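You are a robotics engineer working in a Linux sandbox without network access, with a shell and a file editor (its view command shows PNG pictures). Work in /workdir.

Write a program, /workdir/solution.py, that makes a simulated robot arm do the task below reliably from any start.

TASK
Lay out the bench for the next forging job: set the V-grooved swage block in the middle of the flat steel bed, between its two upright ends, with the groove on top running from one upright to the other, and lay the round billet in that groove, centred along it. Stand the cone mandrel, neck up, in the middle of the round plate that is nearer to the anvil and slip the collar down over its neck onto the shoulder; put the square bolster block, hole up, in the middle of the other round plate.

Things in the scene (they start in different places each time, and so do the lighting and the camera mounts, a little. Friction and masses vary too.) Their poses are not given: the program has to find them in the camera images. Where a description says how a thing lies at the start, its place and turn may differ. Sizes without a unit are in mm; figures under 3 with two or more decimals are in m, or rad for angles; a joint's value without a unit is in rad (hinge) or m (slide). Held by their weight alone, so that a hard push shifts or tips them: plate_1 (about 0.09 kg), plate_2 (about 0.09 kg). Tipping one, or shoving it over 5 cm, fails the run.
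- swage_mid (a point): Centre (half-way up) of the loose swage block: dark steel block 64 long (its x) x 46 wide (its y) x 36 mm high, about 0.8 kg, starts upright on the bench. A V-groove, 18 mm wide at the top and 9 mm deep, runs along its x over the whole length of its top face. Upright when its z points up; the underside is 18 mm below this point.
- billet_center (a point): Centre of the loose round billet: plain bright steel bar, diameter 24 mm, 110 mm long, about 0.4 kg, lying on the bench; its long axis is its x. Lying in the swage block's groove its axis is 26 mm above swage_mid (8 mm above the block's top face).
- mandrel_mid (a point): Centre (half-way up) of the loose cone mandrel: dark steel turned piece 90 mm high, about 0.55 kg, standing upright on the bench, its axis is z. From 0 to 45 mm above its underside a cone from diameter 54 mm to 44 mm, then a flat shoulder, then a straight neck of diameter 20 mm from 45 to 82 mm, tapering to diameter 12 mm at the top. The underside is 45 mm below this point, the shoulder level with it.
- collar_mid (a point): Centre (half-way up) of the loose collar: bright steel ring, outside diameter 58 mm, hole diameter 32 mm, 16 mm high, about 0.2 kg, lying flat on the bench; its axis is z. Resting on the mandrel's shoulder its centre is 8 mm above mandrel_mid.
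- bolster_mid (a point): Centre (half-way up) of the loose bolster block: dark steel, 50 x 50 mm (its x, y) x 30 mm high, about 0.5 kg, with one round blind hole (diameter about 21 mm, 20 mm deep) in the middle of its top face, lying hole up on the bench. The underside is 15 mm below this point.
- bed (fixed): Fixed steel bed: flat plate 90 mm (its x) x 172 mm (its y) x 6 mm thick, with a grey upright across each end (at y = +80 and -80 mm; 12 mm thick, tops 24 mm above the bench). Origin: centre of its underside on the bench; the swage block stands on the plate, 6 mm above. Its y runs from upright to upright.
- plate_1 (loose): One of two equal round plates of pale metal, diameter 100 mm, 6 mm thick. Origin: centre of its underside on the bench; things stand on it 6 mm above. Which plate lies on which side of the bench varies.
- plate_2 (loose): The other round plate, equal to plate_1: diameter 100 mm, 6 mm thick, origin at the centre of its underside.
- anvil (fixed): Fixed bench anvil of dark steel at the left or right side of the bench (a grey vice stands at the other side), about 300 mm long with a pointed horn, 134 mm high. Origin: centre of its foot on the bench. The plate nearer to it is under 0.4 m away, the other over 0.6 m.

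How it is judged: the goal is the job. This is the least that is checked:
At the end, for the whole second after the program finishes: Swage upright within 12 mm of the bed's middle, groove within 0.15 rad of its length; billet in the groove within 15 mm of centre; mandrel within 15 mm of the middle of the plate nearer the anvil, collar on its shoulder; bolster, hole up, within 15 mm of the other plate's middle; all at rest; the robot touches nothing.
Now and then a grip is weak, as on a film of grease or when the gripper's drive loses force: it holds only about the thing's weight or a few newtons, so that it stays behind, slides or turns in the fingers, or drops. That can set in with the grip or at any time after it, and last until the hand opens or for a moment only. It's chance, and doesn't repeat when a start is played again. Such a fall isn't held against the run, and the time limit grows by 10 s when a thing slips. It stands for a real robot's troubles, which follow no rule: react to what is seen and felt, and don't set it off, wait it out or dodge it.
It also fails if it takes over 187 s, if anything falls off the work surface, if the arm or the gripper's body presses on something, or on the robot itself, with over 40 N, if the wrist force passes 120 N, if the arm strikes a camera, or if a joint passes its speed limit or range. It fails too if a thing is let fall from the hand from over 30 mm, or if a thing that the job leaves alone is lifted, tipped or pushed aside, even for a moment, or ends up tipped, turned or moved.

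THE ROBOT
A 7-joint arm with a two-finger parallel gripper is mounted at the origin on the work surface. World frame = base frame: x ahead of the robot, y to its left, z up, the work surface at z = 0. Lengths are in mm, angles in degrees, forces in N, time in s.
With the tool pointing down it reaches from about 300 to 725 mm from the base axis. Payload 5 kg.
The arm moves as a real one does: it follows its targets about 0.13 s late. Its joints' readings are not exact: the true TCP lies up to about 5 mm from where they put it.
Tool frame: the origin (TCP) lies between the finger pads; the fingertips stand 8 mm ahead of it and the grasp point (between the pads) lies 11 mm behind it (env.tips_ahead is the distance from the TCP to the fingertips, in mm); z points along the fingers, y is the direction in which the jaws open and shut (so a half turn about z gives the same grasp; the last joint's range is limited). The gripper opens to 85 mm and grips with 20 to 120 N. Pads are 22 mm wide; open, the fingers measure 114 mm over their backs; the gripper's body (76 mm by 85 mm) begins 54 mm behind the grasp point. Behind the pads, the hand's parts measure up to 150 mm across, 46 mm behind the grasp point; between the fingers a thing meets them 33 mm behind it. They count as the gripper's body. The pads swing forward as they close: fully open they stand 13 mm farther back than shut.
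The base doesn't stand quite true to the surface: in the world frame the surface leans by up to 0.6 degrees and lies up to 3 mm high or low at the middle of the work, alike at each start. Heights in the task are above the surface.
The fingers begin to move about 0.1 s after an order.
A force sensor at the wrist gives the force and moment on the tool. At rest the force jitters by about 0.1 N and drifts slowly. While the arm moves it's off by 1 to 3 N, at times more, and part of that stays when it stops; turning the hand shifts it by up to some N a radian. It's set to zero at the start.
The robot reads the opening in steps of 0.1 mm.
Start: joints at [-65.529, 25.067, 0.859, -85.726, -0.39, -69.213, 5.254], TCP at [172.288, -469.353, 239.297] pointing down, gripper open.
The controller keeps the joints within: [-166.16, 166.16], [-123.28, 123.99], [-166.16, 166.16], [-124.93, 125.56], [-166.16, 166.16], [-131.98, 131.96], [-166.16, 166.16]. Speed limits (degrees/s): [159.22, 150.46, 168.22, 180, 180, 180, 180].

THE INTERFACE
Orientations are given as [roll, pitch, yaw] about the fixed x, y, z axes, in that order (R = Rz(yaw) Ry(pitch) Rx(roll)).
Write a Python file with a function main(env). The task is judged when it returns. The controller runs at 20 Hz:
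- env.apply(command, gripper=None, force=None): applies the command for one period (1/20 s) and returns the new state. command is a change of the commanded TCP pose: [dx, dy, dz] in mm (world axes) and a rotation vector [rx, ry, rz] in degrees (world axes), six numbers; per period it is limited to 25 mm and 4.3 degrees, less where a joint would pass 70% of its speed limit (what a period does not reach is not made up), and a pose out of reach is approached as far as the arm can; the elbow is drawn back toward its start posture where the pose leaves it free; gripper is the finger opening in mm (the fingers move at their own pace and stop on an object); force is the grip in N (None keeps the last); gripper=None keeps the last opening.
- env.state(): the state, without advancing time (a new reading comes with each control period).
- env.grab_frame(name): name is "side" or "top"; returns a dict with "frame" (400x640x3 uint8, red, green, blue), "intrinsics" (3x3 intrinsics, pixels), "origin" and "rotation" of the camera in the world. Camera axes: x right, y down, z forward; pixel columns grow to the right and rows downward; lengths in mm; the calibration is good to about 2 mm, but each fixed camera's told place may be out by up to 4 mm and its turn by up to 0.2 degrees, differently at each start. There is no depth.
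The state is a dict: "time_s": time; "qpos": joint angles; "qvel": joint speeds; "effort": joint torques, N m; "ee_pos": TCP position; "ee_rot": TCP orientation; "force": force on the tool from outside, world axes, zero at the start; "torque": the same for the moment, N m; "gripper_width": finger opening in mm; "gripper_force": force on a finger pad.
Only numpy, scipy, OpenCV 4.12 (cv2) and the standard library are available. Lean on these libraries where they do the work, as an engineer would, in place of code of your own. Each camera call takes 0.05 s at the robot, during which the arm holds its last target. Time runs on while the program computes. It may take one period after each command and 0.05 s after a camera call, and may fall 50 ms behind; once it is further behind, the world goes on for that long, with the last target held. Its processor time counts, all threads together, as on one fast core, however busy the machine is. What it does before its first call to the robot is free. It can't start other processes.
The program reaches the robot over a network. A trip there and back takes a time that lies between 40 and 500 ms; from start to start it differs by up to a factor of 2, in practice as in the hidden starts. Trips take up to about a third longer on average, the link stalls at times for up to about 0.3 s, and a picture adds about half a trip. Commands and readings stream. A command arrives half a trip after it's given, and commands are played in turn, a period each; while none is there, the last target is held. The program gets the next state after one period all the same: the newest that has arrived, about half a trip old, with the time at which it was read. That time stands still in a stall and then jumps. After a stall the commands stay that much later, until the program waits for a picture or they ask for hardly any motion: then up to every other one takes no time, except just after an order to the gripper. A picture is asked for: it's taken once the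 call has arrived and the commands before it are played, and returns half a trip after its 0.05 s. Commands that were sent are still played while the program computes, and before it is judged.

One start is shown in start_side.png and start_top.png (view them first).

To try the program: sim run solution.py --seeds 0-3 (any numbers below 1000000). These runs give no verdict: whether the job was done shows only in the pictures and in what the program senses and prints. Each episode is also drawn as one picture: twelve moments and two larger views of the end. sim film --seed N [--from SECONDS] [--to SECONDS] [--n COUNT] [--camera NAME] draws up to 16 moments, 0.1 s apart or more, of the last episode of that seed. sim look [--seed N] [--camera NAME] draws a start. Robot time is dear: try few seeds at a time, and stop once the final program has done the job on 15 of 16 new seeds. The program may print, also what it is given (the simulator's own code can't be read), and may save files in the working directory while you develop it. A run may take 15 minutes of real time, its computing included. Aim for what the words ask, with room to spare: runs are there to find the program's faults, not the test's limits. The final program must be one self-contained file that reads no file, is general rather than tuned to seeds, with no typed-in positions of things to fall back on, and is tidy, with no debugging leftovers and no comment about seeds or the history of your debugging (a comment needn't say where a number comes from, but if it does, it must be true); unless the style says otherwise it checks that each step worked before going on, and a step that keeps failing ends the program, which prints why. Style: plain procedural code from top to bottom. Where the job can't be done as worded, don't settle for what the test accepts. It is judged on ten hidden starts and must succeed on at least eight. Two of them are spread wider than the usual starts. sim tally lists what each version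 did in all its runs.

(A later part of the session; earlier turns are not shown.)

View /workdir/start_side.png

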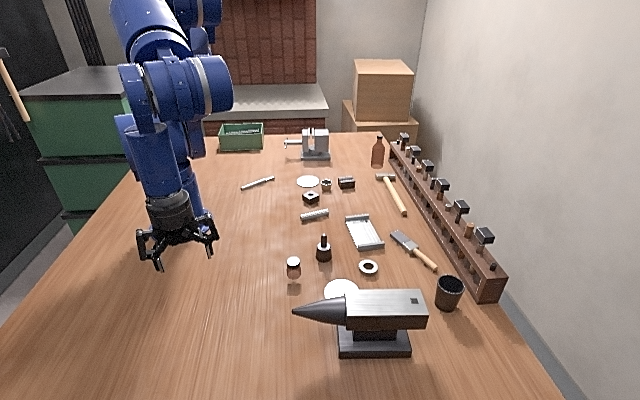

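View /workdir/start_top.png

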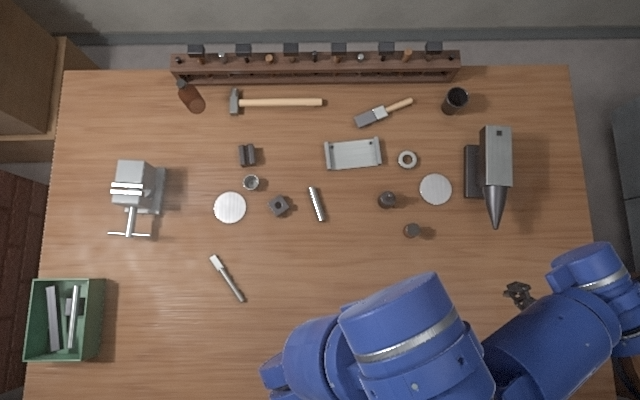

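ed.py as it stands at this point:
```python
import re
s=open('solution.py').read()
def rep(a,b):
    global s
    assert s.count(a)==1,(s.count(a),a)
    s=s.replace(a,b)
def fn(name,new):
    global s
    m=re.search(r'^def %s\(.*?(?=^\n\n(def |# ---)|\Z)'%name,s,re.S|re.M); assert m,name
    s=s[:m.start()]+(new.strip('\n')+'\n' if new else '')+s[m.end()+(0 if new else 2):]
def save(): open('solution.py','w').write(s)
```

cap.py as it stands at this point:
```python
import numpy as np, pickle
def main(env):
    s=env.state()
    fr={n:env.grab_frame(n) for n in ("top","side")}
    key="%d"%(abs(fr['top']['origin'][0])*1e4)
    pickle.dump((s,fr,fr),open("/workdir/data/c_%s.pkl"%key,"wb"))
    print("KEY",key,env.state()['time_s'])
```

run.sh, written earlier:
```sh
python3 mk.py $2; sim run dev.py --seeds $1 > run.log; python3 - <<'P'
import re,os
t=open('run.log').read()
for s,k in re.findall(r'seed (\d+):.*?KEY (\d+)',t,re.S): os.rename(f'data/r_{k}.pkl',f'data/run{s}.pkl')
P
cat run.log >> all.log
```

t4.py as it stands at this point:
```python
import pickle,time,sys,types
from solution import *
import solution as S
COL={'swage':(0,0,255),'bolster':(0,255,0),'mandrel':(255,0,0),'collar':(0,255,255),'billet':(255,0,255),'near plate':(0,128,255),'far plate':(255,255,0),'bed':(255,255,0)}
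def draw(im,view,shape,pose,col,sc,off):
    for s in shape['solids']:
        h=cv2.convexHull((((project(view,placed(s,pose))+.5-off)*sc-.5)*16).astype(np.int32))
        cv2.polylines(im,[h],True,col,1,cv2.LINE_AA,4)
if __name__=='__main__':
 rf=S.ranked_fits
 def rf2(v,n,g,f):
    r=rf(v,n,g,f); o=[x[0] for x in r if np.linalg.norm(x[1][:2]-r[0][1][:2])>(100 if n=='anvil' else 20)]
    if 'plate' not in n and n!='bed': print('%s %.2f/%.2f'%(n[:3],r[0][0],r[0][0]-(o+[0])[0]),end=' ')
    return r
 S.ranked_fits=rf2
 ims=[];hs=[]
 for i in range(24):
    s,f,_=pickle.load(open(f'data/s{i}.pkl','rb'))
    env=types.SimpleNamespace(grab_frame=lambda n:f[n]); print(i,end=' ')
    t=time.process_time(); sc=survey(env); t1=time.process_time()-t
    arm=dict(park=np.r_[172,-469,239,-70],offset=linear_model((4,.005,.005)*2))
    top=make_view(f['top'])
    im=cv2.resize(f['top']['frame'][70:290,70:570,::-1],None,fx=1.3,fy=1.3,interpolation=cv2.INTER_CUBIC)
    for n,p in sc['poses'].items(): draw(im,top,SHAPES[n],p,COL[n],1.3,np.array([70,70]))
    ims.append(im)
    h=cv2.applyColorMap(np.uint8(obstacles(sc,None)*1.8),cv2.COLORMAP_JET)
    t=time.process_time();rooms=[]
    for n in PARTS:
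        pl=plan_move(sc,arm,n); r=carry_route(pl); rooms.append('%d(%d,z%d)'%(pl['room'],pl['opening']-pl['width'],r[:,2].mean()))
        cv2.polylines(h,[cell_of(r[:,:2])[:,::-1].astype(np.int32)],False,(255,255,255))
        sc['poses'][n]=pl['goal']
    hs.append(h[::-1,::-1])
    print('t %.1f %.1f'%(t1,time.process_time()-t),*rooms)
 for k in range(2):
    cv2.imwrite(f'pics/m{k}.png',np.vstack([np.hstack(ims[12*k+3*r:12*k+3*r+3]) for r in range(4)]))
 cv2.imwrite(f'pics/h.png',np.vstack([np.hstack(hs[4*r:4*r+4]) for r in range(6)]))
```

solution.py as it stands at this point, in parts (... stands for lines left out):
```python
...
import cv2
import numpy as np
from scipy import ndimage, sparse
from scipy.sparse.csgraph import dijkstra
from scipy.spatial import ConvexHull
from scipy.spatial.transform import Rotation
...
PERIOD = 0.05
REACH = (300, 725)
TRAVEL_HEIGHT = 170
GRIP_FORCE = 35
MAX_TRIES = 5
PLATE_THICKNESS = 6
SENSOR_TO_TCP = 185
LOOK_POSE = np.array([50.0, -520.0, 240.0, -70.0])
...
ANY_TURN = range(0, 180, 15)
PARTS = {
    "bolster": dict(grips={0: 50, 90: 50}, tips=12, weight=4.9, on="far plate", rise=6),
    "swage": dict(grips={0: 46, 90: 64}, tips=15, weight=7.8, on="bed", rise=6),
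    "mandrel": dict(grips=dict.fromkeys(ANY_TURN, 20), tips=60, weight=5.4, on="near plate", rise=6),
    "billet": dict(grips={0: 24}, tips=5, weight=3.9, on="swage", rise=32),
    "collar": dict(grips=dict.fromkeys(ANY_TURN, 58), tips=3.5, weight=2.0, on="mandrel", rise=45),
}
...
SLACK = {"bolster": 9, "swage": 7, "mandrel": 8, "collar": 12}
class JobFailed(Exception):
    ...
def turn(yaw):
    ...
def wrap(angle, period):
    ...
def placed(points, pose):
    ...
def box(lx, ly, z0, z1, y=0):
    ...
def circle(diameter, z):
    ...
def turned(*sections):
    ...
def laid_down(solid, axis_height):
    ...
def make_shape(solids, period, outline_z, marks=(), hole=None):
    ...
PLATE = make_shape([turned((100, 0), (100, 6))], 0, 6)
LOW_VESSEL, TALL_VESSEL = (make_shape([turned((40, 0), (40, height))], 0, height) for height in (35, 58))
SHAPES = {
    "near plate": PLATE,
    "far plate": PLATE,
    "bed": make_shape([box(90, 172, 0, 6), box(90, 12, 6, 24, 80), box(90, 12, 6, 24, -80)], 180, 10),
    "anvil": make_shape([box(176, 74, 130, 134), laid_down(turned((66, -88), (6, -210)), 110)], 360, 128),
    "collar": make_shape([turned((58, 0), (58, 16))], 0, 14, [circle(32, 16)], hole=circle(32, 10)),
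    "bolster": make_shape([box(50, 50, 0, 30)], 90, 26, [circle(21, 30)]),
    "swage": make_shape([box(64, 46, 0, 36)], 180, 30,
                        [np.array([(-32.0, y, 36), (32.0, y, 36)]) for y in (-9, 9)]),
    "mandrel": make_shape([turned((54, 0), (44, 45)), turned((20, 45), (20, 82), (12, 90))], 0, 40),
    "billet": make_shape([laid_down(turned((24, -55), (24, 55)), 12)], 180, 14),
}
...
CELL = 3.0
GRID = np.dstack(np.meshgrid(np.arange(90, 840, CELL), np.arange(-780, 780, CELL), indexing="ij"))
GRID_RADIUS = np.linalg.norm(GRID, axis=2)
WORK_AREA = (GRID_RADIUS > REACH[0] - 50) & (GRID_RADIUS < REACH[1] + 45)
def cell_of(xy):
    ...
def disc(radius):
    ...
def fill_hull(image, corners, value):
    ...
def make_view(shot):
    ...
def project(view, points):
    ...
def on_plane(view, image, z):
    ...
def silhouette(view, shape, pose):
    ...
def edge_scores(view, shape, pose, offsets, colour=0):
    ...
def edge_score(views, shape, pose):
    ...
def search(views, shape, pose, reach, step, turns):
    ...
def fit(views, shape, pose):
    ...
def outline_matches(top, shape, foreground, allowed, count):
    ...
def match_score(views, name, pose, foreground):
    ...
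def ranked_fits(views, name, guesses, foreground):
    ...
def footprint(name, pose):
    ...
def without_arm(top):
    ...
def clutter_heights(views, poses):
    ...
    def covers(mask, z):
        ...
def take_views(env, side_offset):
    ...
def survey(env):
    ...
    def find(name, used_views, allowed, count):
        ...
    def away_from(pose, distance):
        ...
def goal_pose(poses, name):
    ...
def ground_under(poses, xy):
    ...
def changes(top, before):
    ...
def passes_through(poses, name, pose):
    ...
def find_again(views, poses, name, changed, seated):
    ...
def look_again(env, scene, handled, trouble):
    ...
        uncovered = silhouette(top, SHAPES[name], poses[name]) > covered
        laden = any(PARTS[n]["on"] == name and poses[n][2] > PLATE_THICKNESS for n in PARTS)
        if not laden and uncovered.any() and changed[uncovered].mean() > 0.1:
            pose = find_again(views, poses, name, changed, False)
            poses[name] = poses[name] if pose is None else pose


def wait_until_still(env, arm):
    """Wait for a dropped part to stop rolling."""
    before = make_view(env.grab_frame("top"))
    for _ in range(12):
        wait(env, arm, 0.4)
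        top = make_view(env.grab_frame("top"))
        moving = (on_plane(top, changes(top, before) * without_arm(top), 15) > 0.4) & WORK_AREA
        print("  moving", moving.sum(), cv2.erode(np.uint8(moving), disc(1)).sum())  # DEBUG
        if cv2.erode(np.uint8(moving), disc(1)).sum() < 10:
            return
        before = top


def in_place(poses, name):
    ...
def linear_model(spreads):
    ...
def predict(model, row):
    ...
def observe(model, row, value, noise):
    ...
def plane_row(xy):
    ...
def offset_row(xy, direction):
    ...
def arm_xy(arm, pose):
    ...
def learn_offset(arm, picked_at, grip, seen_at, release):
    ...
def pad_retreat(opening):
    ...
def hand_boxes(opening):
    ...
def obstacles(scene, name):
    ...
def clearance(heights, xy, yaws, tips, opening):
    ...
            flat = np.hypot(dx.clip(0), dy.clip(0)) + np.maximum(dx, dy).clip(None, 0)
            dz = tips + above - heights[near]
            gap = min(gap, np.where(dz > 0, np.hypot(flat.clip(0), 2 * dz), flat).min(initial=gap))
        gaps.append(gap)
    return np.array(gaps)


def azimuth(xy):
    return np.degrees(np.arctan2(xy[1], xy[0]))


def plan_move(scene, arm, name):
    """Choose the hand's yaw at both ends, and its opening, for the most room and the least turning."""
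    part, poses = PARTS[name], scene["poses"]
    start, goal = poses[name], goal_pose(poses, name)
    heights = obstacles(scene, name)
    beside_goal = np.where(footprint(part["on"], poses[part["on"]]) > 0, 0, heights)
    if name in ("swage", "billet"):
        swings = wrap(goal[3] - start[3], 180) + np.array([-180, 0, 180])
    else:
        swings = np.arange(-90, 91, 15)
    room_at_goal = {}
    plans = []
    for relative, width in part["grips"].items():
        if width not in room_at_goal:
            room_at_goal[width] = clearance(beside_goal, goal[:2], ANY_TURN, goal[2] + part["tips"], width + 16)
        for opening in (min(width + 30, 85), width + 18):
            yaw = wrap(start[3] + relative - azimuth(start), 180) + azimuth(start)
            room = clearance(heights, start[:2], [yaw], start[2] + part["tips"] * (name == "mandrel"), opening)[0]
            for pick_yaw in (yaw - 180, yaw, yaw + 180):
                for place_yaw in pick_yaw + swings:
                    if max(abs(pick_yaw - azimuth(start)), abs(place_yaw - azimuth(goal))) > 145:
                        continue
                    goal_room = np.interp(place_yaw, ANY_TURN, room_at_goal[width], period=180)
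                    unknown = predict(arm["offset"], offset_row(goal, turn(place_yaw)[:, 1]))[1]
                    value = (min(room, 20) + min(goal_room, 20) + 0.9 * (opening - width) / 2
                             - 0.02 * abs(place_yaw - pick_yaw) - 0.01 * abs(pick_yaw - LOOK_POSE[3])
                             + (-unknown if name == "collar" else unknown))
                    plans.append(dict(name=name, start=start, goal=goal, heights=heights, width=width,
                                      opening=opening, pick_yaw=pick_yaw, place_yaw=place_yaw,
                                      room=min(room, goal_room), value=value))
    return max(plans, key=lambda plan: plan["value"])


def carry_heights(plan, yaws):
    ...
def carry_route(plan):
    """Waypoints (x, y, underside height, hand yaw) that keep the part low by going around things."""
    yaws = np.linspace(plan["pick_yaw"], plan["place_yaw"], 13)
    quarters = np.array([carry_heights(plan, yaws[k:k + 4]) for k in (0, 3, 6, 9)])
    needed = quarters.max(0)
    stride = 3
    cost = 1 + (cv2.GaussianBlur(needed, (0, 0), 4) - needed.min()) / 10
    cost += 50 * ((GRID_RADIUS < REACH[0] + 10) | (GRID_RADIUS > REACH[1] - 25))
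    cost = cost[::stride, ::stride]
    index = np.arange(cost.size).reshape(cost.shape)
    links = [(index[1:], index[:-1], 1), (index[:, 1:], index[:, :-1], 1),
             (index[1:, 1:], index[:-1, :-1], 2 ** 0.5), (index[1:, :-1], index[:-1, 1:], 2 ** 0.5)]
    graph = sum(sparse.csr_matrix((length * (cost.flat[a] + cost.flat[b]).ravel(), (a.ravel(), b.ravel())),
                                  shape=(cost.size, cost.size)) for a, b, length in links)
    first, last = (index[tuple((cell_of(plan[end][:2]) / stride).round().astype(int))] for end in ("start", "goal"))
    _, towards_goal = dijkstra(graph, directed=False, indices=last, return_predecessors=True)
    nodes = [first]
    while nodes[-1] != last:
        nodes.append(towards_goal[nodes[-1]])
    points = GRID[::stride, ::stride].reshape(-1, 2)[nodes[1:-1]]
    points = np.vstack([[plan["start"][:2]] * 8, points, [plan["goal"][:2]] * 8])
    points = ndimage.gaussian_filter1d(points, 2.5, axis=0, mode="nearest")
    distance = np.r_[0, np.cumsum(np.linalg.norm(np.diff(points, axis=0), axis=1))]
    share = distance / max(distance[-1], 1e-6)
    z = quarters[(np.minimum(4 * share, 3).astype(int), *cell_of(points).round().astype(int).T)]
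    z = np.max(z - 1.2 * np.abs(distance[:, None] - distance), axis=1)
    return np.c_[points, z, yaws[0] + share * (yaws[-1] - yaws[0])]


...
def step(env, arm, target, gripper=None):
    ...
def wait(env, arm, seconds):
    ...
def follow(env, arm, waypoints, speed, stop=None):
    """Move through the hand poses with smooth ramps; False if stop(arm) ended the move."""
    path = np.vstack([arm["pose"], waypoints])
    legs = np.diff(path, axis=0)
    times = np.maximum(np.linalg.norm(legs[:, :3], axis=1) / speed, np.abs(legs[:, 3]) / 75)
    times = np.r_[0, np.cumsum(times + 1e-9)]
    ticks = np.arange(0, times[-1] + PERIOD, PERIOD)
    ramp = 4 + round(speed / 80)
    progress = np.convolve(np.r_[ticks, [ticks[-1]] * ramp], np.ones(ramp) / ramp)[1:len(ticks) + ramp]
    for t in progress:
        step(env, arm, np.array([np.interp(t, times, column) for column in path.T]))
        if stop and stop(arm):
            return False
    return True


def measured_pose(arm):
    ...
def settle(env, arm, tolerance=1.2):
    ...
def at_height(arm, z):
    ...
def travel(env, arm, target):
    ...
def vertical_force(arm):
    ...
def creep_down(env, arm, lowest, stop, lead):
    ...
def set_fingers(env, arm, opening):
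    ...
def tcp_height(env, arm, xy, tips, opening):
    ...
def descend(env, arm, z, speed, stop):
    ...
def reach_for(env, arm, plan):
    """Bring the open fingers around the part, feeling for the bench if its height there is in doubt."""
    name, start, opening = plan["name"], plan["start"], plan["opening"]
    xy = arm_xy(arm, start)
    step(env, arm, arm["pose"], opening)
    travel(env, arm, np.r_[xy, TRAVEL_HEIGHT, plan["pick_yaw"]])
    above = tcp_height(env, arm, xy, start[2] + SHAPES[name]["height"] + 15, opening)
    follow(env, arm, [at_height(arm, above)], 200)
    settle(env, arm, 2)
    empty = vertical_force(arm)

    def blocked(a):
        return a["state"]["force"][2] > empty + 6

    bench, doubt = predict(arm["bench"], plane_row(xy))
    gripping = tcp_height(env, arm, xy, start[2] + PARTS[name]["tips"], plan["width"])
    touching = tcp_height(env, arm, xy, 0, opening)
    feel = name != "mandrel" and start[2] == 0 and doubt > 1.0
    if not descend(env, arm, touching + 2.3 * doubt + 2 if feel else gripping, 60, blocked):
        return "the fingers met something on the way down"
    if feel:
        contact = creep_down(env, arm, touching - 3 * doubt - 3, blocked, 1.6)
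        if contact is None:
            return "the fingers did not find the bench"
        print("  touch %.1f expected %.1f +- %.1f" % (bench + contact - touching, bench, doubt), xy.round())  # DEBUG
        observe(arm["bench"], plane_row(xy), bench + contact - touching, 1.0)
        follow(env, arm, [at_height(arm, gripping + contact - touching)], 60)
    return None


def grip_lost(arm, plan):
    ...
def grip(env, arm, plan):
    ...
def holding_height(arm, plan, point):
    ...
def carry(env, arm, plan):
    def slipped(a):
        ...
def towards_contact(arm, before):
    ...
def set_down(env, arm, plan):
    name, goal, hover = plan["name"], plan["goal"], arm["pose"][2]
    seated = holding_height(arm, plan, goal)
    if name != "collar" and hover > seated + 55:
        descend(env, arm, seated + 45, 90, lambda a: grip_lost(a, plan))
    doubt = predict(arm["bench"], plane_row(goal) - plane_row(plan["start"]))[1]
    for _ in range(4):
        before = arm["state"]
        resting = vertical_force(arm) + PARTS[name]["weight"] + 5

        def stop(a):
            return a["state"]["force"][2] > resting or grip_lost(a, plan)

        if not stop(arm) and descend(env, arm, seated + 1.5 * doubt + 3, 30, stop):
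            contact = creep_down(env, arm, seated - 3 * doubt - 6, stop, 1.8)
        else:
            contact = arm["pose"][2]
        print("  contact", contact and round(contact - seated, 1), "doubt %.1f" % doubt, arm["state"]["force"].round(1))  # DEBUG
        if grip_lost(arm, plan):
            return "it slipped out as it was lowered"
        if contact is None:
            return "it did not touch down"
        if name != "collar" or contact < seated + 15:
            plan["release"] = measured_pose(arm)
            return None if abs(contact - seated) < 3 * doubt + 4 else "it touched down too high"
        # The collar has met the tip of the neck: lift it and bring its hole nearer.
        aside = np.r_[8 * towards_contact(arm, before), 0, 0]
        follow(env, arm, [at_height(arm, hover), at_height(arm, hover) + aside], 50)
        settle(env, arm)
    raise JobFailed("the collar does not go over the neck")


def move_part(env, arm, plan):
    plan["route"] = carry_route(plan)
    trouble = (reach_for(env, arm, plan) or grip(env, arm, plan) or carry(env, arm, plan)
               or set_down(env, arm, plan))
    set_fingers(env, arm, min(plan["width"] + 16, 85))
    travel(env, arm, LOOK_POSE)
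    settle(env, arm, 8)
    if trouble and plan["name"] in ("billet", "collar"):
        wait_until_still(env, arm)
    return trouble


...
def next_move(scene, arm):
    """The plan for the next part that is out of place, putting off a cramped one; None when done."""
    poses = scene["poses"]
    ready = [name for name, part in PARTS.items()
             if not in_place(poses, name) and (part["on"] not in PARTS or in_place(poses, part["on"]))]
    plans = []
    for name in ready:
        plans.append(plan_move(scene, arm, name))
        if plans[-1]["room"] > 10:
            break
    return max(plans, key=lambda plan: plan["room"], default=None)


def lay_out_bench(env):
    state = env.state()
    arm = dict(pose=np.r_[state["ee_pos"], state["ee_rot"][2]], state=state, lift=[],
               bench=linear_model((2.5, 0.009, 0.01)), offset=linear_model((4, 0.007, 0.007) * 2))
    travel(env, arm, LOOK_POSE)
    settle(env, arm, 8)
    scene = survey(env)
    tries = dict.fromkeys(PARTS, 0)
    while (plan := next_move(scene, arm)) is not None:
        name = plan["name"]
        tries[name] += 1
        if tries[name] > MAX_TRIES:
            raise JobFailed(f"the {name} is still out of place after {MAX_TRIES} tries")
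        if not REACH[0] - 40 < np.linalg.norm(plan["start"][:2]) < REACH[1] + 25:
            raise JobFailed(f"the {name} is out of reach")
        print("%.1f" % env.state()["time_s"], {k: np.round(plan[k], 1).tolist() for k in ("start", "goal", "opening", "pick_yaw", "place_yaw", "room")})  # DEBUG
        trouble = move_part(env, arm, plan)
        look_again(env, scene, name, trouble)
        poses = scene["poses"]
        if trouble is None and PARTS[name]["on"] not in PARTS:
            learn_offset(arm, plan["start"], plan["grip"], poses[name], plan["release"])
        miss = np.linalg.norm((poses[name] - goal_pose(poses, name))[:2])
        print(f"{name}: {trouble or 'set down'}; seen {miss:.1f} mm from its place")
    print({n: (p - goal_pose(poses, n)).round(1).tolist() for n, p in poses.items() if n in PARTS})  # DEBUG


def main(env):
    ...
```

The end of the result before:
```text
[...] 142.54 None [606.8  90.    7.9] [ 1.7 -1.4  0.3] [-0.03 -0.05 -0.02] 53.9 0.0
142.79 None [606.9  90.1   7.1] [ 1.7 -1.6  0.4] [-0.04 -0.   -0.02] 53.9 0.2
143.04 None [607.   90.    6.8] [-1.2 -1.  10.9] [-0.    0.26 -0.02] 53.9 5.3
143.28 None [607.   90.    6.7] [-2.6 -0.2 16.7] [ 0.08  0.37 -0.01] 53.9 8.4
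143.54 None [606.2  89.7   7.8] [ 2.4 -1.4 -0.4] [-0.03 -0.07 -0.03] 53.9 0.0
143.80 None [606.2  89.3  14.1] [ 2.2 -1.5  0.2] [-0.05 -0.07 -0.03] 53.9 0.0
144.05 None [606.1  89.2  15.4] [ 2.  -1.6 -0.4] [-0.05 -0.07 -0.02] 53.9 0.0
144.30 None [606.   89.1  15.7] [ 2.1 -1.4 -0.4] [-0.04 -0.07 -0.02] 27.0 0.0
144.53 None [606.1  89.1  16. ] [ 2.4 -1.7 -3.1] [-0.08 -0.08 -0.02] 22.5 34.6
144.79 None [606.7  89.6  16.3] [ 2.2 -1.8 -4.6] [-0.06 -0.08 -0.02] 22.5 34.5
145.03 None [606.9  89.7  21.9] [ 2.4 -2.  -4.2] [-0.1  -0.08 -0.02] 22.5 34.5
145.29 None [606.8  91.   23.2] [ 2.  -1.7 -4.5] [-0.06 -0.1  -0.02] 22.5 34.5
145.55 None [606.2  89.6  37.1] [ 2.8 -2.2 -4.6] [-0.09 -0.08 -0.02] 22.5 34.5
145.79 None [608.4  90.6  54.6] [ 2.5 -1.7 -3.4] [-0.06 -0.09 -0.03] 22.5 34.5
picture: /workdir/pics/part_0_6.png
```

```bash
cd /workdir; cat > e4.py <<'E'
from ed import *
import ed
fn('wait_until_still','')
rep('''    if trouble and plan["name"] in ("billet", "collar"):
        wait_until_still(env, arm)
''','')
rep('''        look_again(env, scene, name, trouble)
        poses = scene["poses"]
''','''        poses = scene["poses"]
        for _ in range(8):
            # After a mishap, look until the part has stopped rolling.
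            last_seen = poses[name]
            look_again(env, scene, name, trouble)
            if trouble is None or np.linalg.norm((poses[name] - last_seen)[:2]) < 3:
                break
''')
rep("GRID_RADIUS < REACH[0] + 10","GRID_RADIUS < REACH[0] + 35")
rep("> 145:","> 140:")
rep('''    times = np.maximum(np.linalg.norm(legs[:, :3], axis=1) / speed, np.abs(legs[:, 3]) / 75)
''','''    wrist_turns = np.diff(path[:, 3] - azimuth(path.T))
    times = np.max([np.linalg.norm(legs[:, :3], axis=1) / speed, np.abs(legs[:, 3]) / 75, np.abs(wrist_turns) / 100], 0)
''')
rep("for opening in (min(width + 30, 85), width + 18):","for opening in np.minimum(width + np.array([30, 22, 16]), 85):")
rep('''(min(room, 20) + min(goal_room, 20) + 0.9 * (opening - width) / 2
''','''(2 * min(room, (opening - width) / 2) + 0.3 * min(room, 25) + min(goal_room, 20)
''')
rep('''def azimuth(xy):''','''def height_under_fingers(plan):
    """The highest thing over which the fingertips come down or close."""
    along, across, _ = hand_boxes(plan["opening"])[0]
    local = np.abs((GRID - plan["start"][:2]) @ turn(plan["pick_yaw"])[:2, :2])
    beside_part = (local[..., 0] < along) & (local[..., 1] < across) & (local[..., 1] > plan["width"] / 2)
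    return plan["heights"][beside_part].max()


def azimuth(xy):''')
rep('''    xy = arm_xy(arm, start)
    step(''','''    xy = arm_xy(arm, start)
    tips, floor = start[2] + PARTS[name]["tips"], height_under_fingers(plan)
    if floor > tips + PLATE_THICKNESS:
        raise JobFailed(f"there is no room for the fingers beside the {name}")
    step(''')
rep('''xy, start[2] + PARTS[name]["tips"], plan["width"])''','''xy, max(tips, floor + 2), plan["width"])''')
rep('''start[2] == 0 and doubt > 1.0''','''start[2] == floor == 0 and doubt > 1.0''')
rep('''        resting = vertical_force(arm) + PARTS[name]["weight"] + 5

        def stop(a):
            return a["state"]["force"][2] > resting or grip_lost(a, plan)

        if not stop(arm) and descend(env, arm, seated + 1.5 * doubt + 3, 30, stop):
            contact = creep_down(env, arm, seated - 3 * doubt - 6, stop, 1.8)''','''        unloaded = vertical_force(arm) + PARTS[name]["weight"]

        def stop(a, pressure=5):
            return a["state"]["force"][2] > unloaded + pressure or grip_lost(a, plan)

        if not stop(arm) and descend(env, arm, seated + 1.5 * doubt + 3, 30, stop):
            contact = creep_down(env, arm, seated - 3 * doubt - 5, lambda a: stop(a, 1.5), 1.8)''')
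ed.save()
E
python3 e4.py
sim run cap.py --seeds 24-71 > cap.log; python3 - <<'E'
import re,os
t=open('cap.log').read()
for s,k in re.findall(r'seed (\d+):.*?KEY (\d+)',t,re.S): os.rename(f'data/c_{k}.pkl',f'data/s{s}.pkl')
s=open('t4.py').read()
s=s.replace("in range(24)","in range(24,72)").replace("range(2):\n    cv2.imwrite(f'pics/m{k}.png',np.vstack([np.hstack(ims[12*k+3*r:12*k+3*r+3]) for r in range(4)]))","range(3):\n    cv2.imwrite(f'pics/m{k}.png',np.vstack([np.hstack(ims[16*k+4*r:16*k+4*r+4]) for r in range(4)]))").replace("1.3","1.0").replace("'%d(%d,z%d)'%(pl['room'],pl['opening']-pl['width'],r[:,2].mean())","'%d(%d,f%d)'%(pl['room'],pl['opening']-pl['width'],height_under_fingers(pl))")
open('t4.py','w').write(s)
E
OMP_NUM_THREADS=1 python3 t4.py
```

```bash
cd /workdir; cat > inj2.txt <<'E'
            import sys
            fr=sys._getframe(2); up=fr.f_back
            if fr.f_code.co_name=='follow' and up.f_code.co_name=='grip' and up.f_locals['plan']['name']=='collar' and 'x' not in rec:
                rec['x']=1; r=up.f_locals['plan']['route']; r[:,:2]+=np.linspace(0,1,len(r))[:,None]*np.array([10,-11]); print('INJECT')
            if fr.f_code.co_name=='follow' and up.f_code.co_name=='carry' and len(fr.f_locals['path'])>4:
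                nm=up.f_locals['plan']['name']; done=rec.setdefault('done',[])
                if nm not in done and nm in ('bolster','mandrel') and fr.f_locals['t']>fr.f_locals['times'][-1]-.3:
                    done.append(nm); rec['open']=3; g=up.f_locals['plan']['held']+3; print('INJECT',nm,env.state()['time_s'],env.state()['ee_pos'].round())
            if rec.get('open',0)>0:
                rec['open']-=1
                if rec['open']==0: g=0
E
bash run.sh 7-8 inj2.txt; grep -v -e "route z" -e offset run.log
```

```text
24 anv 2.17/1.10 col 1.88/0.61 bol 1.88/0.48 swa 1.65/0.44 man 1.65/0.52 bil 1.48/0.17 t 5.3 3.4 39(30,f0) 11(30,f0) 33(30,f0) 50(30,f0) 33(27,f0)
25 anv 2.08/1.02 col 1.74/0.67 bol 1.71/0.70 swa 1.54/0.65 man 1.52/0.48 bil 1.53/0.65 t 6.7 3.2 11(30,f0) 14(21,f0) 42(30,f0) 50(30,f0) 46(27,f0)
26 anv 1.99/0.84 col 1.85/0.66 bol 1.69/0.34 swa 1.74/0.66 man 1.62/0.37 bil 1.48/0.59 t 6.0 2.8 27(30,f0) 44(30,f0) 50(30,f0) 9(16,f0) 32(27,f0)
27 anv 2.07/1.21 col 1.58/0.45 bol 1.77/0.45 swa 1.62/0.65 man 1.75/0.77 bil 1.97/0.90 t 5.5 2.8 21(30,f0) 38(21,f0) 50(30,f0) 15(30,f0) 29(27,f0)
28 anv 2.10/1.22 col 1.89/0.67 bol 1.58/0.03 swa 1.84/0.91 man 1.64/0.67 bil 1.90/0.90 t 5.5 3.6 34(30,f0) 33(30,f0) 43(30,f0) 48(30,f0) 21(27,f0)
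29 anv 2.09/1.04 col 1.82/0.66 bol 1.62/0.39 swa 1.57/0.68 man 1.70/0.70 bil 2.05/0.98 t 5.8 3.1 24(30,f0) 5(21,f0) 31(30,f0) 5(16,f0) 31(27,f0)
30 anv 2.06/0.97 col 1.63/0.41 bol 1.50/0.22 swa 1.79/0.79 man 1.61/0.52 bil 1.25/0.57 t 6.0 2.8 32(30,f0) 21(30,f0) 23(30,f0) 40(30,f0) 23(27,f0)
31 anv 2.01/1.04 col 1.69/0.46 bol 1.67/0.35 swa 1.72/0.64 man 1.71/0.73 bil 1.83/0.94 t 5.2 2.7 20(30,f0) 28(30,f0) 7(30,f0) 14(22,f0) 7(27,f0)
32 anv 2.16/1.06 col 1.72/0.59 bol 1.79/0.50 swa 1.70/0.63 man 1.73/0.55 bil 1.48/0.68 t 5.8 3.6 24(30,f0) 37(30,f0) 50(30,f0) 50(30,f0) 38(27,f0)
33 anv 2.15/1.15 col 1.73/0.65 bol 1.72/0.45 swa 1.70/0.53 man 1.55/0.41 bil 1.48/0.51 t 5.8 2.8 9(30,f0) 29(30,f0) 49(30,f0) 50(30,f0) 21(27,f0)
34 anv 1.80/0.89 col 1.58/0.57 bol 1.64/0.55 swa 1.42/0.40 man 1.40/0.44 bil 1.48/0.67 t 6.2 2.6 23(30,f0) 30(30,f0) 50(30,f0) 50(30,f0) 26(27,f0)
35 anv 1.95/0.92 col 1.61/0.52 bol 1.71/0.52 swa 1.56/0.65 man 1.60/0.51 bil 1.47/0.70 t 5.3 2.8 31(30,f0) 50(30,f0) 49(30,f0) 44(30,f0) 28(27,f0)
36 anv 2.13/0.97 col 1.84/0.73 bol 1.78/0.49 swa 1.73/0.67 man 1.56/0.49 bil 1.75/0.90 t 6.2 2.5 38(30,f0) 50(30,f0) 37(30,f0) 50(30,f0) 37(27,f0)
37 anv 2.01/1.07 col 1.33/0.24 bol 1.78/0.49 swa 1.68/0.60 man 1.48/0.34 bil 1.62/0.69 t 5.2 2.5 24(30,f0) 19(30,f0) 50(30,f0) 50(30,f0) 40(27,f0)
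38 anv 2.11/1.01 col 1.79/0.65 bol 1.88/0.81 swa 1.64/0.60 man 1.60/0.47 bil 1.60/0.80 t 5.5 2.6 50(30,f0) 11(30,f0) 50(30,f0) 50(30,f0) 50(27,f0)
39 anv 1.94/0.85 col 1.88/0.87 bol 1.78/0.62 swa 1.58/0.53 man 1.63/0.45 bil 1.49/0.57 t 5.1 2.8 50(30,f0) 49(30,f0) 50(30,f0) 50(30,f0) 48(27,f0)
40 anv 2.07/1.07 col 1.92/0.69 bol 1.70/0.36 swa 1.67/0.67 man 1.71/0.68 bil 1.46/0.54 t 5.5 2.8 50(30,f0) 50(30,f0) 37(30,f0) 9(16,f0) 46(27,f0)
41 anv 1.99/1.07 col 1.69/0.61 bol 1.49/0.34 swa 1.46/0.56 man 1.63/0.64 bil 1.64/0.43 t 5.7 2.5 12(30,f0) 37(30,f0) 50(30,f0) 50(30,f0) 29(27,f0)
42 anv 2.03/1.01 col 1.66/0.57 bol 1.72/0.57 swa 1.51/0.55 man 1.63/0.73 bil 1.71/1.05 t 5.0 2.7 10(30,f0) 35(30,f0) 50(30,f0) 26(30,f0) 38(27,f0)
43 anv 2.18/0.99 col 1.79/0.61 bol 1.87/0.44 swa 1.77/0.65 man 1.67/0.52 bil 1.71/0.80 t 5.1 2.6 20(30,f0) 50(30,f0) 50(30,f0) 50(30,f0) 20(27,f0)
44 anv 2.04/1.12 col 1.90/0.74 bol 1.82/0.34 swa 1.94/1.04 man 1.66/0.65 bil 1.51/0.53 t 5.3 2.7 11(30,f0) 49(30,f0) 50(30,f0) 28(30,f0) 30(27,f0)
45 anv 1.93/0.94 col 1.83/0.62 bol 1.79/0.53 swa 1.66/0.71 man 1.61/0.41 bil 1.74/0.91 t 5.7 2.6 24(30,f0) 50(30,f0) 50(30,f0) 43(30,f0) 50(27,f0)
46 anv 1.99/1.07 col 1.61/0.45 bol 1.73/0.57 swa 1.74/0.75 man 1.67/0.46 bil 1.33/0.51 t 5.3 2.6 31(30,f0) 50(30,f0) 23(30,f0) 23(30,f0) 23(27,f0)
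47 anv 2.15/1.36 col 1.86/0.63 bol 1.86/0.63 swa 1.75/0.76 man 1.62/0.50 bil 1.93/0.99 t 5.2 2.7 32(30,f0) 27(21,f0) 50(30,f0) 50(30,f0) 50(27,f0)
48 anv 2.04/1.10 col 1.87/0.76 bol 1.50/0.09 swa 1.77/0.79 man 1.65/0.71 bil 2.06/1.03 t 5.1 2.6 46(30,f0) 39(30,f0) 35(30,f0) 41(30,f0) 27(27,f0)
49 anv 2.04/0.89 col 1.62/0.59 bol 1.53/0.42 swa 1.59/0.57 man 1.46/0.38 bil 1.48/0.79 t 5.6 3.1 7(30,f0) 49(30,f0) 50(30,f0) 29(30,f0) 32(27,f0)
50 anv 2.10/1.14 col 1.84/0.68 bol 1.54/0.19 swa 1.65/0.47 man 1.58/0.74 bil 1.94/1.04 t 5.3 2.4 38(30,f0) 41(30,f0) 50(30,f0) 35(30,f0) 30(27,f0)
51 anv 1.99/1.07 col 1.97/0.73 bol 1.81/0.30 swa 1.86/0.93 man 1.71/0.61 bil 1.72/0.66 t 5.2 2.6 21(30,f0) 44(30,f0) 36(30,f0) 50(30,f0) 50(27,f0)
52 anv 2.15/1.08 col 1.92/0.71 bol 1.55/0.37 swa 1.83/0.85 man 1.65/0.68 bil 2.07/1.04 t 5.3 2.5 24(30,f0) 15(30,f0) 32(30,f0) 13(30,f0) 32(27,f0)
53 anv 2.01/0.86 col 1.77/0.62 bol 1.81/0.62 swa 1.78/0.78 man 1.80/0.64 bil 1.45/0.53 t 5.3 2.7 7(22,f0) 50(30,f0) 50(30,f0) 31(30,f0) 41(27,f0)
54 anv 1.94/0.92 col 1.64/0.52 bol 1.53/0.40 swa 1.44/0.50 man 1.37/0.59 bil 1.93/0.95 t 5.5 2.7 17(30,f0) 50(30,f0) 50(30,f0) 10(16,f0) 44(27,f0)
55 anv 2.19/1.03 col 1.88/0.68 bol 1.54/0.42 swa 1.77/0.83 man 1.71/0.57 bil 1.60/0.83 t 5.7 2.7 20(30,f0) 39(21,f0) 50(30,f0) 50(30,f0) 48(27,f0)
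56 anv 2.19/0.99 col 1.37/0.14 bol 1.66/0.36 swa 1.74/0.59 man 1.57/0.47 bil 1.81/0.97 t 6.0 2.8 19(30,f0) 35(30,f0) 50(30,f0) 11(22,f0) 10(27,f0)
57 anv 2.07/1.07 col 1.85/0.67 bol 1.68/0.31 swa 1.96/0.93 man 1.67/0.44 bil 1.66/0.74 t 6.0 2.8 16(30,f0) 39(21,f0) 42(30,f0) 50(30,f0) 13(27,f0)
58 anv 1.98/0.90 col 1.93/0.82 bol 1.71/0.51 swa 1.58/0.61 man 1.46/0.50 bil 1.42/0.67 t 5.5 2.5 24(30,f0) 49(30,f0) 26(30,f0) 14(22,f0) 26(27,f0)
59 anv 2.03/1.07 col 1.65/0.46 bol 1.88/0.68 swa 1.64/0.77 man 1.52/0.46 bil 1.62/0.60 t 5.0 2.6 8(16,f0) 22(30,f0) 50(30,f0) 47(30,f0) 32(27,f0)
60 anv 1.99/0.92 col 1.90/0.81 bol 1.63/0.44 swa 1.42/0.37 man 1.53/0.47 bil 1.66/0.75 t 5.0 2.6 41(30,f0) 37(21,f0) 50(30,f0) 50(30,f0) 30(27,f0)
61 anv 2.11/1.17 col 1.73/0.51 bol 1.85/0.54 swa 1.83/0.74 man 1.68/0.54 bil 1.56/0.54 t 5.0 2.7 48(30,f0) 40(30,f0) 22(30,f0) 27(30,f0) 22(27,f0)
62 anv 2.15/1.24 col 1.85/0.71 bol 1.78/0.49 swa 1.88/0.81 man 1.67/0.69 bil 2.11/1.27 t 5.4 2.5 32(30,f0) 50(30,f0) 33(30,f0) 47(30,f0) 25(27,f0)
63 anv 1.88/0.81 col 1.39/0.31 bol 1.68/0.37 swa 1.67/0.66 man 1.49/0.47 bil 1.59/0.94 t 5.5 3.1 22(30,f0) 28(30,f0) 31(30,f0) 39(30,f0) 30(27,f0)
64 anv 2.12/0.99 col 1.68/0.56 bol 1.85/0.52 swa 1.74/0.68 man 1.60/0.37 bil 1.52/0.63 t 5.1 2.5 19(30,f0) 28(30,f0) 50(30,f0) 0(16,f0) 24(27,f0)
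65 anv 1.86/0.92 col 1.98/0.79 bol 1.73/0.17 swa 1.82/0.80 man 1.62/0.58 bil 1.71/0.87 t 5.2 2.6 41(30,f0) 48(21,f0) 27(30,f0) 50(30,f0) 27(27,f0)
66 anv 2.21/1.33 col 1.89/0.71 bol 1.69/0.45 swa 1.80/0.73 man 1.65/0.38 bil 1.59/0.66 t 5.4 2.7 8(22,f0) 48(30,f0) 50(30,f0) 50(30,f0) 50(27,f0)
67 anv 1.94/1.14 col 1.86/0.62 bol 1.77/0.27 swa 1.86/0.90 man 1.66/0.59 bil 1.65/0.76 t 4.8 2.2 46(30,f0) 48(30,f0) 50(30,f0) 36(30,f0) 30(27,f0)
68 anv 2.08/1.17 col 1.86/0.64 bol 1.69/0.45 swa 1.73/0.71 man 1.57/0.54 bil 1.84/0.89 t 4.6 2.2 20(30,f0) 25(30,f0) 50(30,f0) 30(30,f0) 30(27,f0)
69 anv 2.02/0.88 col 1.76/0.75 bol 1.64/0.50 swa 1.62/0.67 man 1.41/0.29 bil 1.61/0.84 t 4.6 2.2 50(30,f0) 49(30,f0) 50(30,f0) 15(30,f0) 48(27,f0)
70 anv 2.09/1.15 col 1.84/0.74 bol 1.58/0.38 swa 1.41/0.36 man 1.49/0.59 bil 1.45/0.59 t 4.4 2.2 19(30,f0) 22(30,f0) 47(30,f0) 50(30,f0) 27(27,f0)
71 anv 2.06/0.95 col 1.67/0.69 bol 0.96/0.01 
Traceback (most recent call last):
  File "/workdir/t4.py", line 20, in <module>
    t=time.process_time(); sc=survey(env); t1=time.process_time()-t
                              ~~~~~~^^^^^
  File "/workdir/solution.py", line 359, in survey
    poses[name] = find(name, views, free, 6)
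                  ~~~~^^^^^^^^^^^^^^^^^^^^^^
  File "/workdir/solution.py", line 336, in find
    raise JobFailed(f"the {name} is not to be seen")
solution.JobFailed: the bolster is not to be seen
```

```text
seed 7: ran (119.75 s, 5.53 s of it while the program computed)
  peaks (forces smoothed over 0.04 s; joint_speed as a share of its limit): {'wrist_N': 30.55, 'joint_speed': 0.36}
  printed:
    4.2 {'start': [665.0, 192.0, 0.0, 9.0], 'goal': [373.5, -212.5, 6.0, 0.0], 'opening': 80, 'pick_yaw': 9.0, 'place_yaw': 9.0, 'room': 45.9}
      touch 2.9 expected 0.0 +- 3.4 [665. 192.]
      held 49.3 force 37.0 weight 4.7
    INJECT bolster 20.3833 [ 357. -105.   47.]
    bolster [(1.85, [364.0, -166.5, 6.0, 5.0]), (0.22, [366.0, -219.5, 6.0, 2.0]), (-0.12, [666.0, 191.0, 0.0, 5.0])]
    bolster [(1.8, [364.0, -166.5, 6.0, 5.0]), (1.78, [364.0, -166.0, 6.0, 5.0]), (0.13, [366.5, -219.5, 6.0, 2.0])]
    bolster: it slipped out on the way; seen 47.0 mm from its place
    26.0 {'start': [457.5, -79.5, 0.0, 125.0], 'goal': [702.5, -54.0, 6.0, 261.0], 'opening': 76, 'pick_yaw': -55.0, 'place_yaw': -99.0, 'room': 21.2}
      touch 3.1 expected 0.9 +- 2.4 [458. -80.]
      held 45.4 force 36.2 weight 4.0
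    swage: the grip is weak
      held 45.4 force 37.0 weight 8.3
      contact 1.9 doubt 1.8 [-2.7 -0.   7.6]
    swage [(2.09, [700.0, -54.0, 6.0, 261.0]), (1.44, [692.0, -43.5, 6.0, -2.0]), (-0.05, [450.5, -87.0, 0.0, 114.0])]
    swage: set down; seen 2.5 mm from its place
    51.3 {'start': [463.0, 214.5, 0.0, 0.0], 'goal': [391.5, 447.0, 6.0, 0.0], 'opening': 50, 'pick_yaw': 30.0, 'place_yaw': 30.0, 'room': 12.7}
      held 18.5 force 34.9 weight 4.7
    INJECT mandrel 61.325 [460. 327. 106.]
    mandrel [(1.16, [364.5, 347.5, 0.0, 0.0]), (0.74, [372.5, 281.5, 0.0, 0.0]), (0.13, [325.5, 251.5, 0.0, 0.0])]
    mandrel [(1.23, [365.5, 347.0, 0.0, 0.0]), (1.22, [365.0, 347.0, 0.0, 0.0]), (-0.04, [386.0, 461.5, 6.0, 0.0])]
    mandrel: it slipped out on the way; seen 106.2 mm from its place
    68.6 {'start': [365.5, 347.0, 0.0, 0.0], 'goal': [391.5, 450.0, 6.0, 0.0], 'opening': 50, 'pick_yaw': 30.0, 'place_yaw': 30.0, 'room': 10.1}
    mandrel [(1.23, [365.0, 347.0, 0.0, 0.0]), (1.23, [365.0, 347.0, 0.0, 0.0]), (-0.04, [385.5, 461.5, 6.0, 0.0])]
    mandrel: the fingers closed to 0 mm; seen 106.4 mm from its place
    80.9 {'start': [365.0, 347.0, 0.0, 0.0], 'goal': [391.5, 450.0, 6.0, 0.0], 'opening': 50, 'pick_yaw': 30.0, 'place_yaw': 30.0, 'room': 10.1}
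    mandrel [(1.22, [366.5, 348.0, 0.0, 0.0]), (1.22, [366.5, 348.0, 0.0, 0.0]), (-0.04, [385.5, 461.5, 6.0, 0.0])]
    mandrel: the fingers closed to 0 mm; seen 105.0 mm from its place
    93.2 {'start': [366.5, 348.0, 0.0, 0.0], 'goal': [391.5, 450.0, 6.0, 0.0], 'opening': 50, 'pick_yaw': 30.0, 'place_yaw': 30.0, 'room': 10.1}
    mandrel [(1.23, [365.0, 347.0, 0.0, 0.0]), (1.23, [365.0, 347.5, 0.0, 0.0]), (-0.04, [385.5, 461.5, 6.0, 0.0])]
    mandrel: the fingers closed to 1 mm; seen 106.4 mm from its place
    105.9 {'start': [365.0, 347.0, 0.0, 0.0], 'goal': [391.5, 450.0, 6.0, 0.0], 'opening': 50, 'pick_yaw': 30.0, 'place_yaw': 30.0, 'room': 10.1}
    mandrel [(1.23, [365.0, 347.5, 0.0, 0.0]), (1.23, [365.0, 347.5, 0.0, 0.0]), (-0.03, [385.5, 461.5, 6.0, 0.0])]
    mandrel: the fingers closed to 0 mm; seen 105.9 mm from its place
    Stopped: the mandrel is still out of place after 5 tries.
    KEY 2584736
seed 8: ran (119.0 s, 7.06 s of it while the program computed)
  peaks (forces smoothed over 0.04 s; joint_speed as a share of its limit): {'wrist_N': 31.27, 'joint_speed': 0.35}
  printed:
    4.2 {'start': [476.5, -188.5, 0.0, 51.0], 'goal': [477.0, -351.5, 6.0, 0.0], 'opening': 80, 'pick_yaw': -39.0, 'place_yaw': -39.0, 'room': 20.3}
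      touch 4.6 expected 0.0 +- 3.1 [ 476. -188.]
      held 49.3 force 23.9 weight 2.1
    bolster: the grip is weak
      held 49.3 force 37.0 weight 4.9
    INJECT bolster 19.0833 [ 476. -246.   49.]
    bolster [(1.96, [475.5, -304.5, 6.0, 44.0]), (0.08, [485.0, -342.0, 6.0, 5.0]), (-0.19, [477.0, -188.5, 0.0, 43.0])]
    bolster [(1.88, [475.5, -304.0, 6.0, 44.0]), (1.71, [475.5, -307.5, 6.0, 44.0]), (0.13, [485.5, -342.0, 6.0, 7.0])]
    bolster: it slipped out on the way; seen 45.6 mm from its place
    24.3 {'start': [376.5, 235.0, 0.0, 121.0], 'goal': [621.5, 1.0, 6.0, 102.0], 'opening': 76, 'pick_yaw': -59.0, 'place_yaw': -78.0, 'room': 17.0}
      touch -0.1 expected 0.9 +- 3.6 [376. 235.]
      held 45.4 force 36.8 weight 7.4
      contact 1.5 doubt 1.8 [-2.8  1.9  6.7]
    swage [(2.15, [621.0, 3.0, 6.0, 102.0]), (2.14, [620.5, 3.5, 6.0, 101.0]), (1.7, [607.5, 2.0, 6.0, 100.0])]
    swage: set down; seen 2.1 mm from its place
    50.1 {'start': [701.0, 153.0, 0.0, 0.0], 'goal': [446.0, 333.5, 6.0, 0.0], 'opening': 50, 'pick_yaw': 0.0, 'place_yaw': 0.0, 'room': 47.5}
      held 18.7 force 34.6 weight 6.1
    INJECT mandrel 59.5583 [574. 337. 101.]
    mandrel [(1.16, [529.5, 367.5, 0.0, 0.0]), (0.32, [396.5, 324.0, 0.0, 0.0]), (-0.09, [448.0, 314.5, 6.0, 0.0])]
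    swage [(1.73, [620.5, 3.5, 6.0, 100.0]), (1.73, [620.5, 3.5, 6.0, 100.0]), (1.11, [624.5, -6.0, 6.0, 7.0])]
    mandrel [(1.25, [531.0, 368.0, 0.0, 0.0]), (1.25, [531.0, 368.0, 0.0, 0.0]), (0.02, [447.5, 311.0, 6.0, 0.0])]
    swage [(1.78, [621.0, 3.5, 6.0, 100.0]), (1.78, [620.5, 3.5, 6.0, 101.0]), (0.98, [613.5, -7.0, 6.0, 8.0])]
    mandrel: it slipped out on the way; seen 106.9 mm from its place
    67.8 {'start': [531.0, 368.0, 0.0, 0.0], 'goal': [434.0, 323.0, 6.0, 0.0], 'opening': 50, 'pick_yaw': 0.0, 'place_yaw': 0.0, 'room': 31.0}
    mandrel [(1.23, [529.5, 367.5, 0.0, 0.0]), (1.23, [529.5, 367.5, 0.0, 0.0]), (-0.08, [441.5, 329.0, 6.0, 0.0])]
    swage [(1.72, [621.0, 3.5, 6.0, 102.0]), (1.72, [621.0, 4.0, 6.0, 101.0]), (1.12, [624.5, -6.0, 6.0, 7.0])]
    mandrel: the fingers closed to 0 mm; seen 110.2 mm from its place
    79.9 {'start': [529.5, 367.5, 0.0, 0.0], 'goal': [428.0, 324.5, 6.0, 0.0], 'opening': 50, 'pick_yaw': 0.0, 'place_yaw': 0.0, 'room': 31.5}
    mandrel [(1.23, [529.5, 368.0, 0.0, 0.0]), (1.23, [529.5, 368.0, 0.0, 0.0]), (-0.09, [435.0, 335.5, 6.0, 0.0])]
    mandrel: the fingers closed to 0 mm; seen 113.7 mm from its place
    91.9 {'start': [529.5, 368.0, 0.0, 0.0], 'goal': [424.5, 324.5, 6.0, 0.0], 'opening': 50, 'pick_yaw': 0.0, 'place_yaw': 0.0, 'room': 31.0}
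    mandrel [(1.25, [530.0, 370.5, 0.0, 0.0]), (1.25, [530.0, 370.5, 0.0, 0.0]), (-0.1, [437.5, 333.0, 6.0, 0.0])]
    mandrel: the fingers closed to 0 mm; seen 115.1 mm from its place
    104.3 {'start': [530.0, 370.5, 0.0, 0.0], 'goal': [424.5, 324.5, 6.0, 0.0], 'opening': 50, 'pick_yaw': 0.0, 'place_yaw': 0.0, 'room': 28.5}
    mandrel [(1.23, [529.5, 367.0, 0.0, 0.0]), (1.23, [529.5, 367.0, 0.0, 0.0]), (-0.09, [436.5, 333.0, 6.0, 0.0])]
    mandrel [(1.24, [530.0, 368.0, 0.0, 0.0]), (1.24, [530.0, 368.0, 0.0, 0.0]), (-0.11, [437.5, 333.5, 6.0, 0.0])]
    bolster [(1.89, [475.5, -304.0, 6.0, 44.0]), (1.74, [475.0, -307.5, 6.0, 46.0]), (-0.01, [471.5, -350.5, 6.0, -6.0])]
    swage [(1.78, [620.5, 3.5, 6.0, 101.0]), (1.78, [620.5, 3.5, 6.0, 101.0]), (1.08, [623.0, -5.5, 6.0, 8.0])]
    mandrel: the fingers closed to 1 mm; seen 114.1 mm from its place
    Stopped: the mandrel is still out of place after 5 tries.
    KEY 2921146
seed 7 drawn, picture: /workdir/pics/film_88_7.png
seed 8 drawn, picture: /workdir/pics/film_88_8.png
2 run
```

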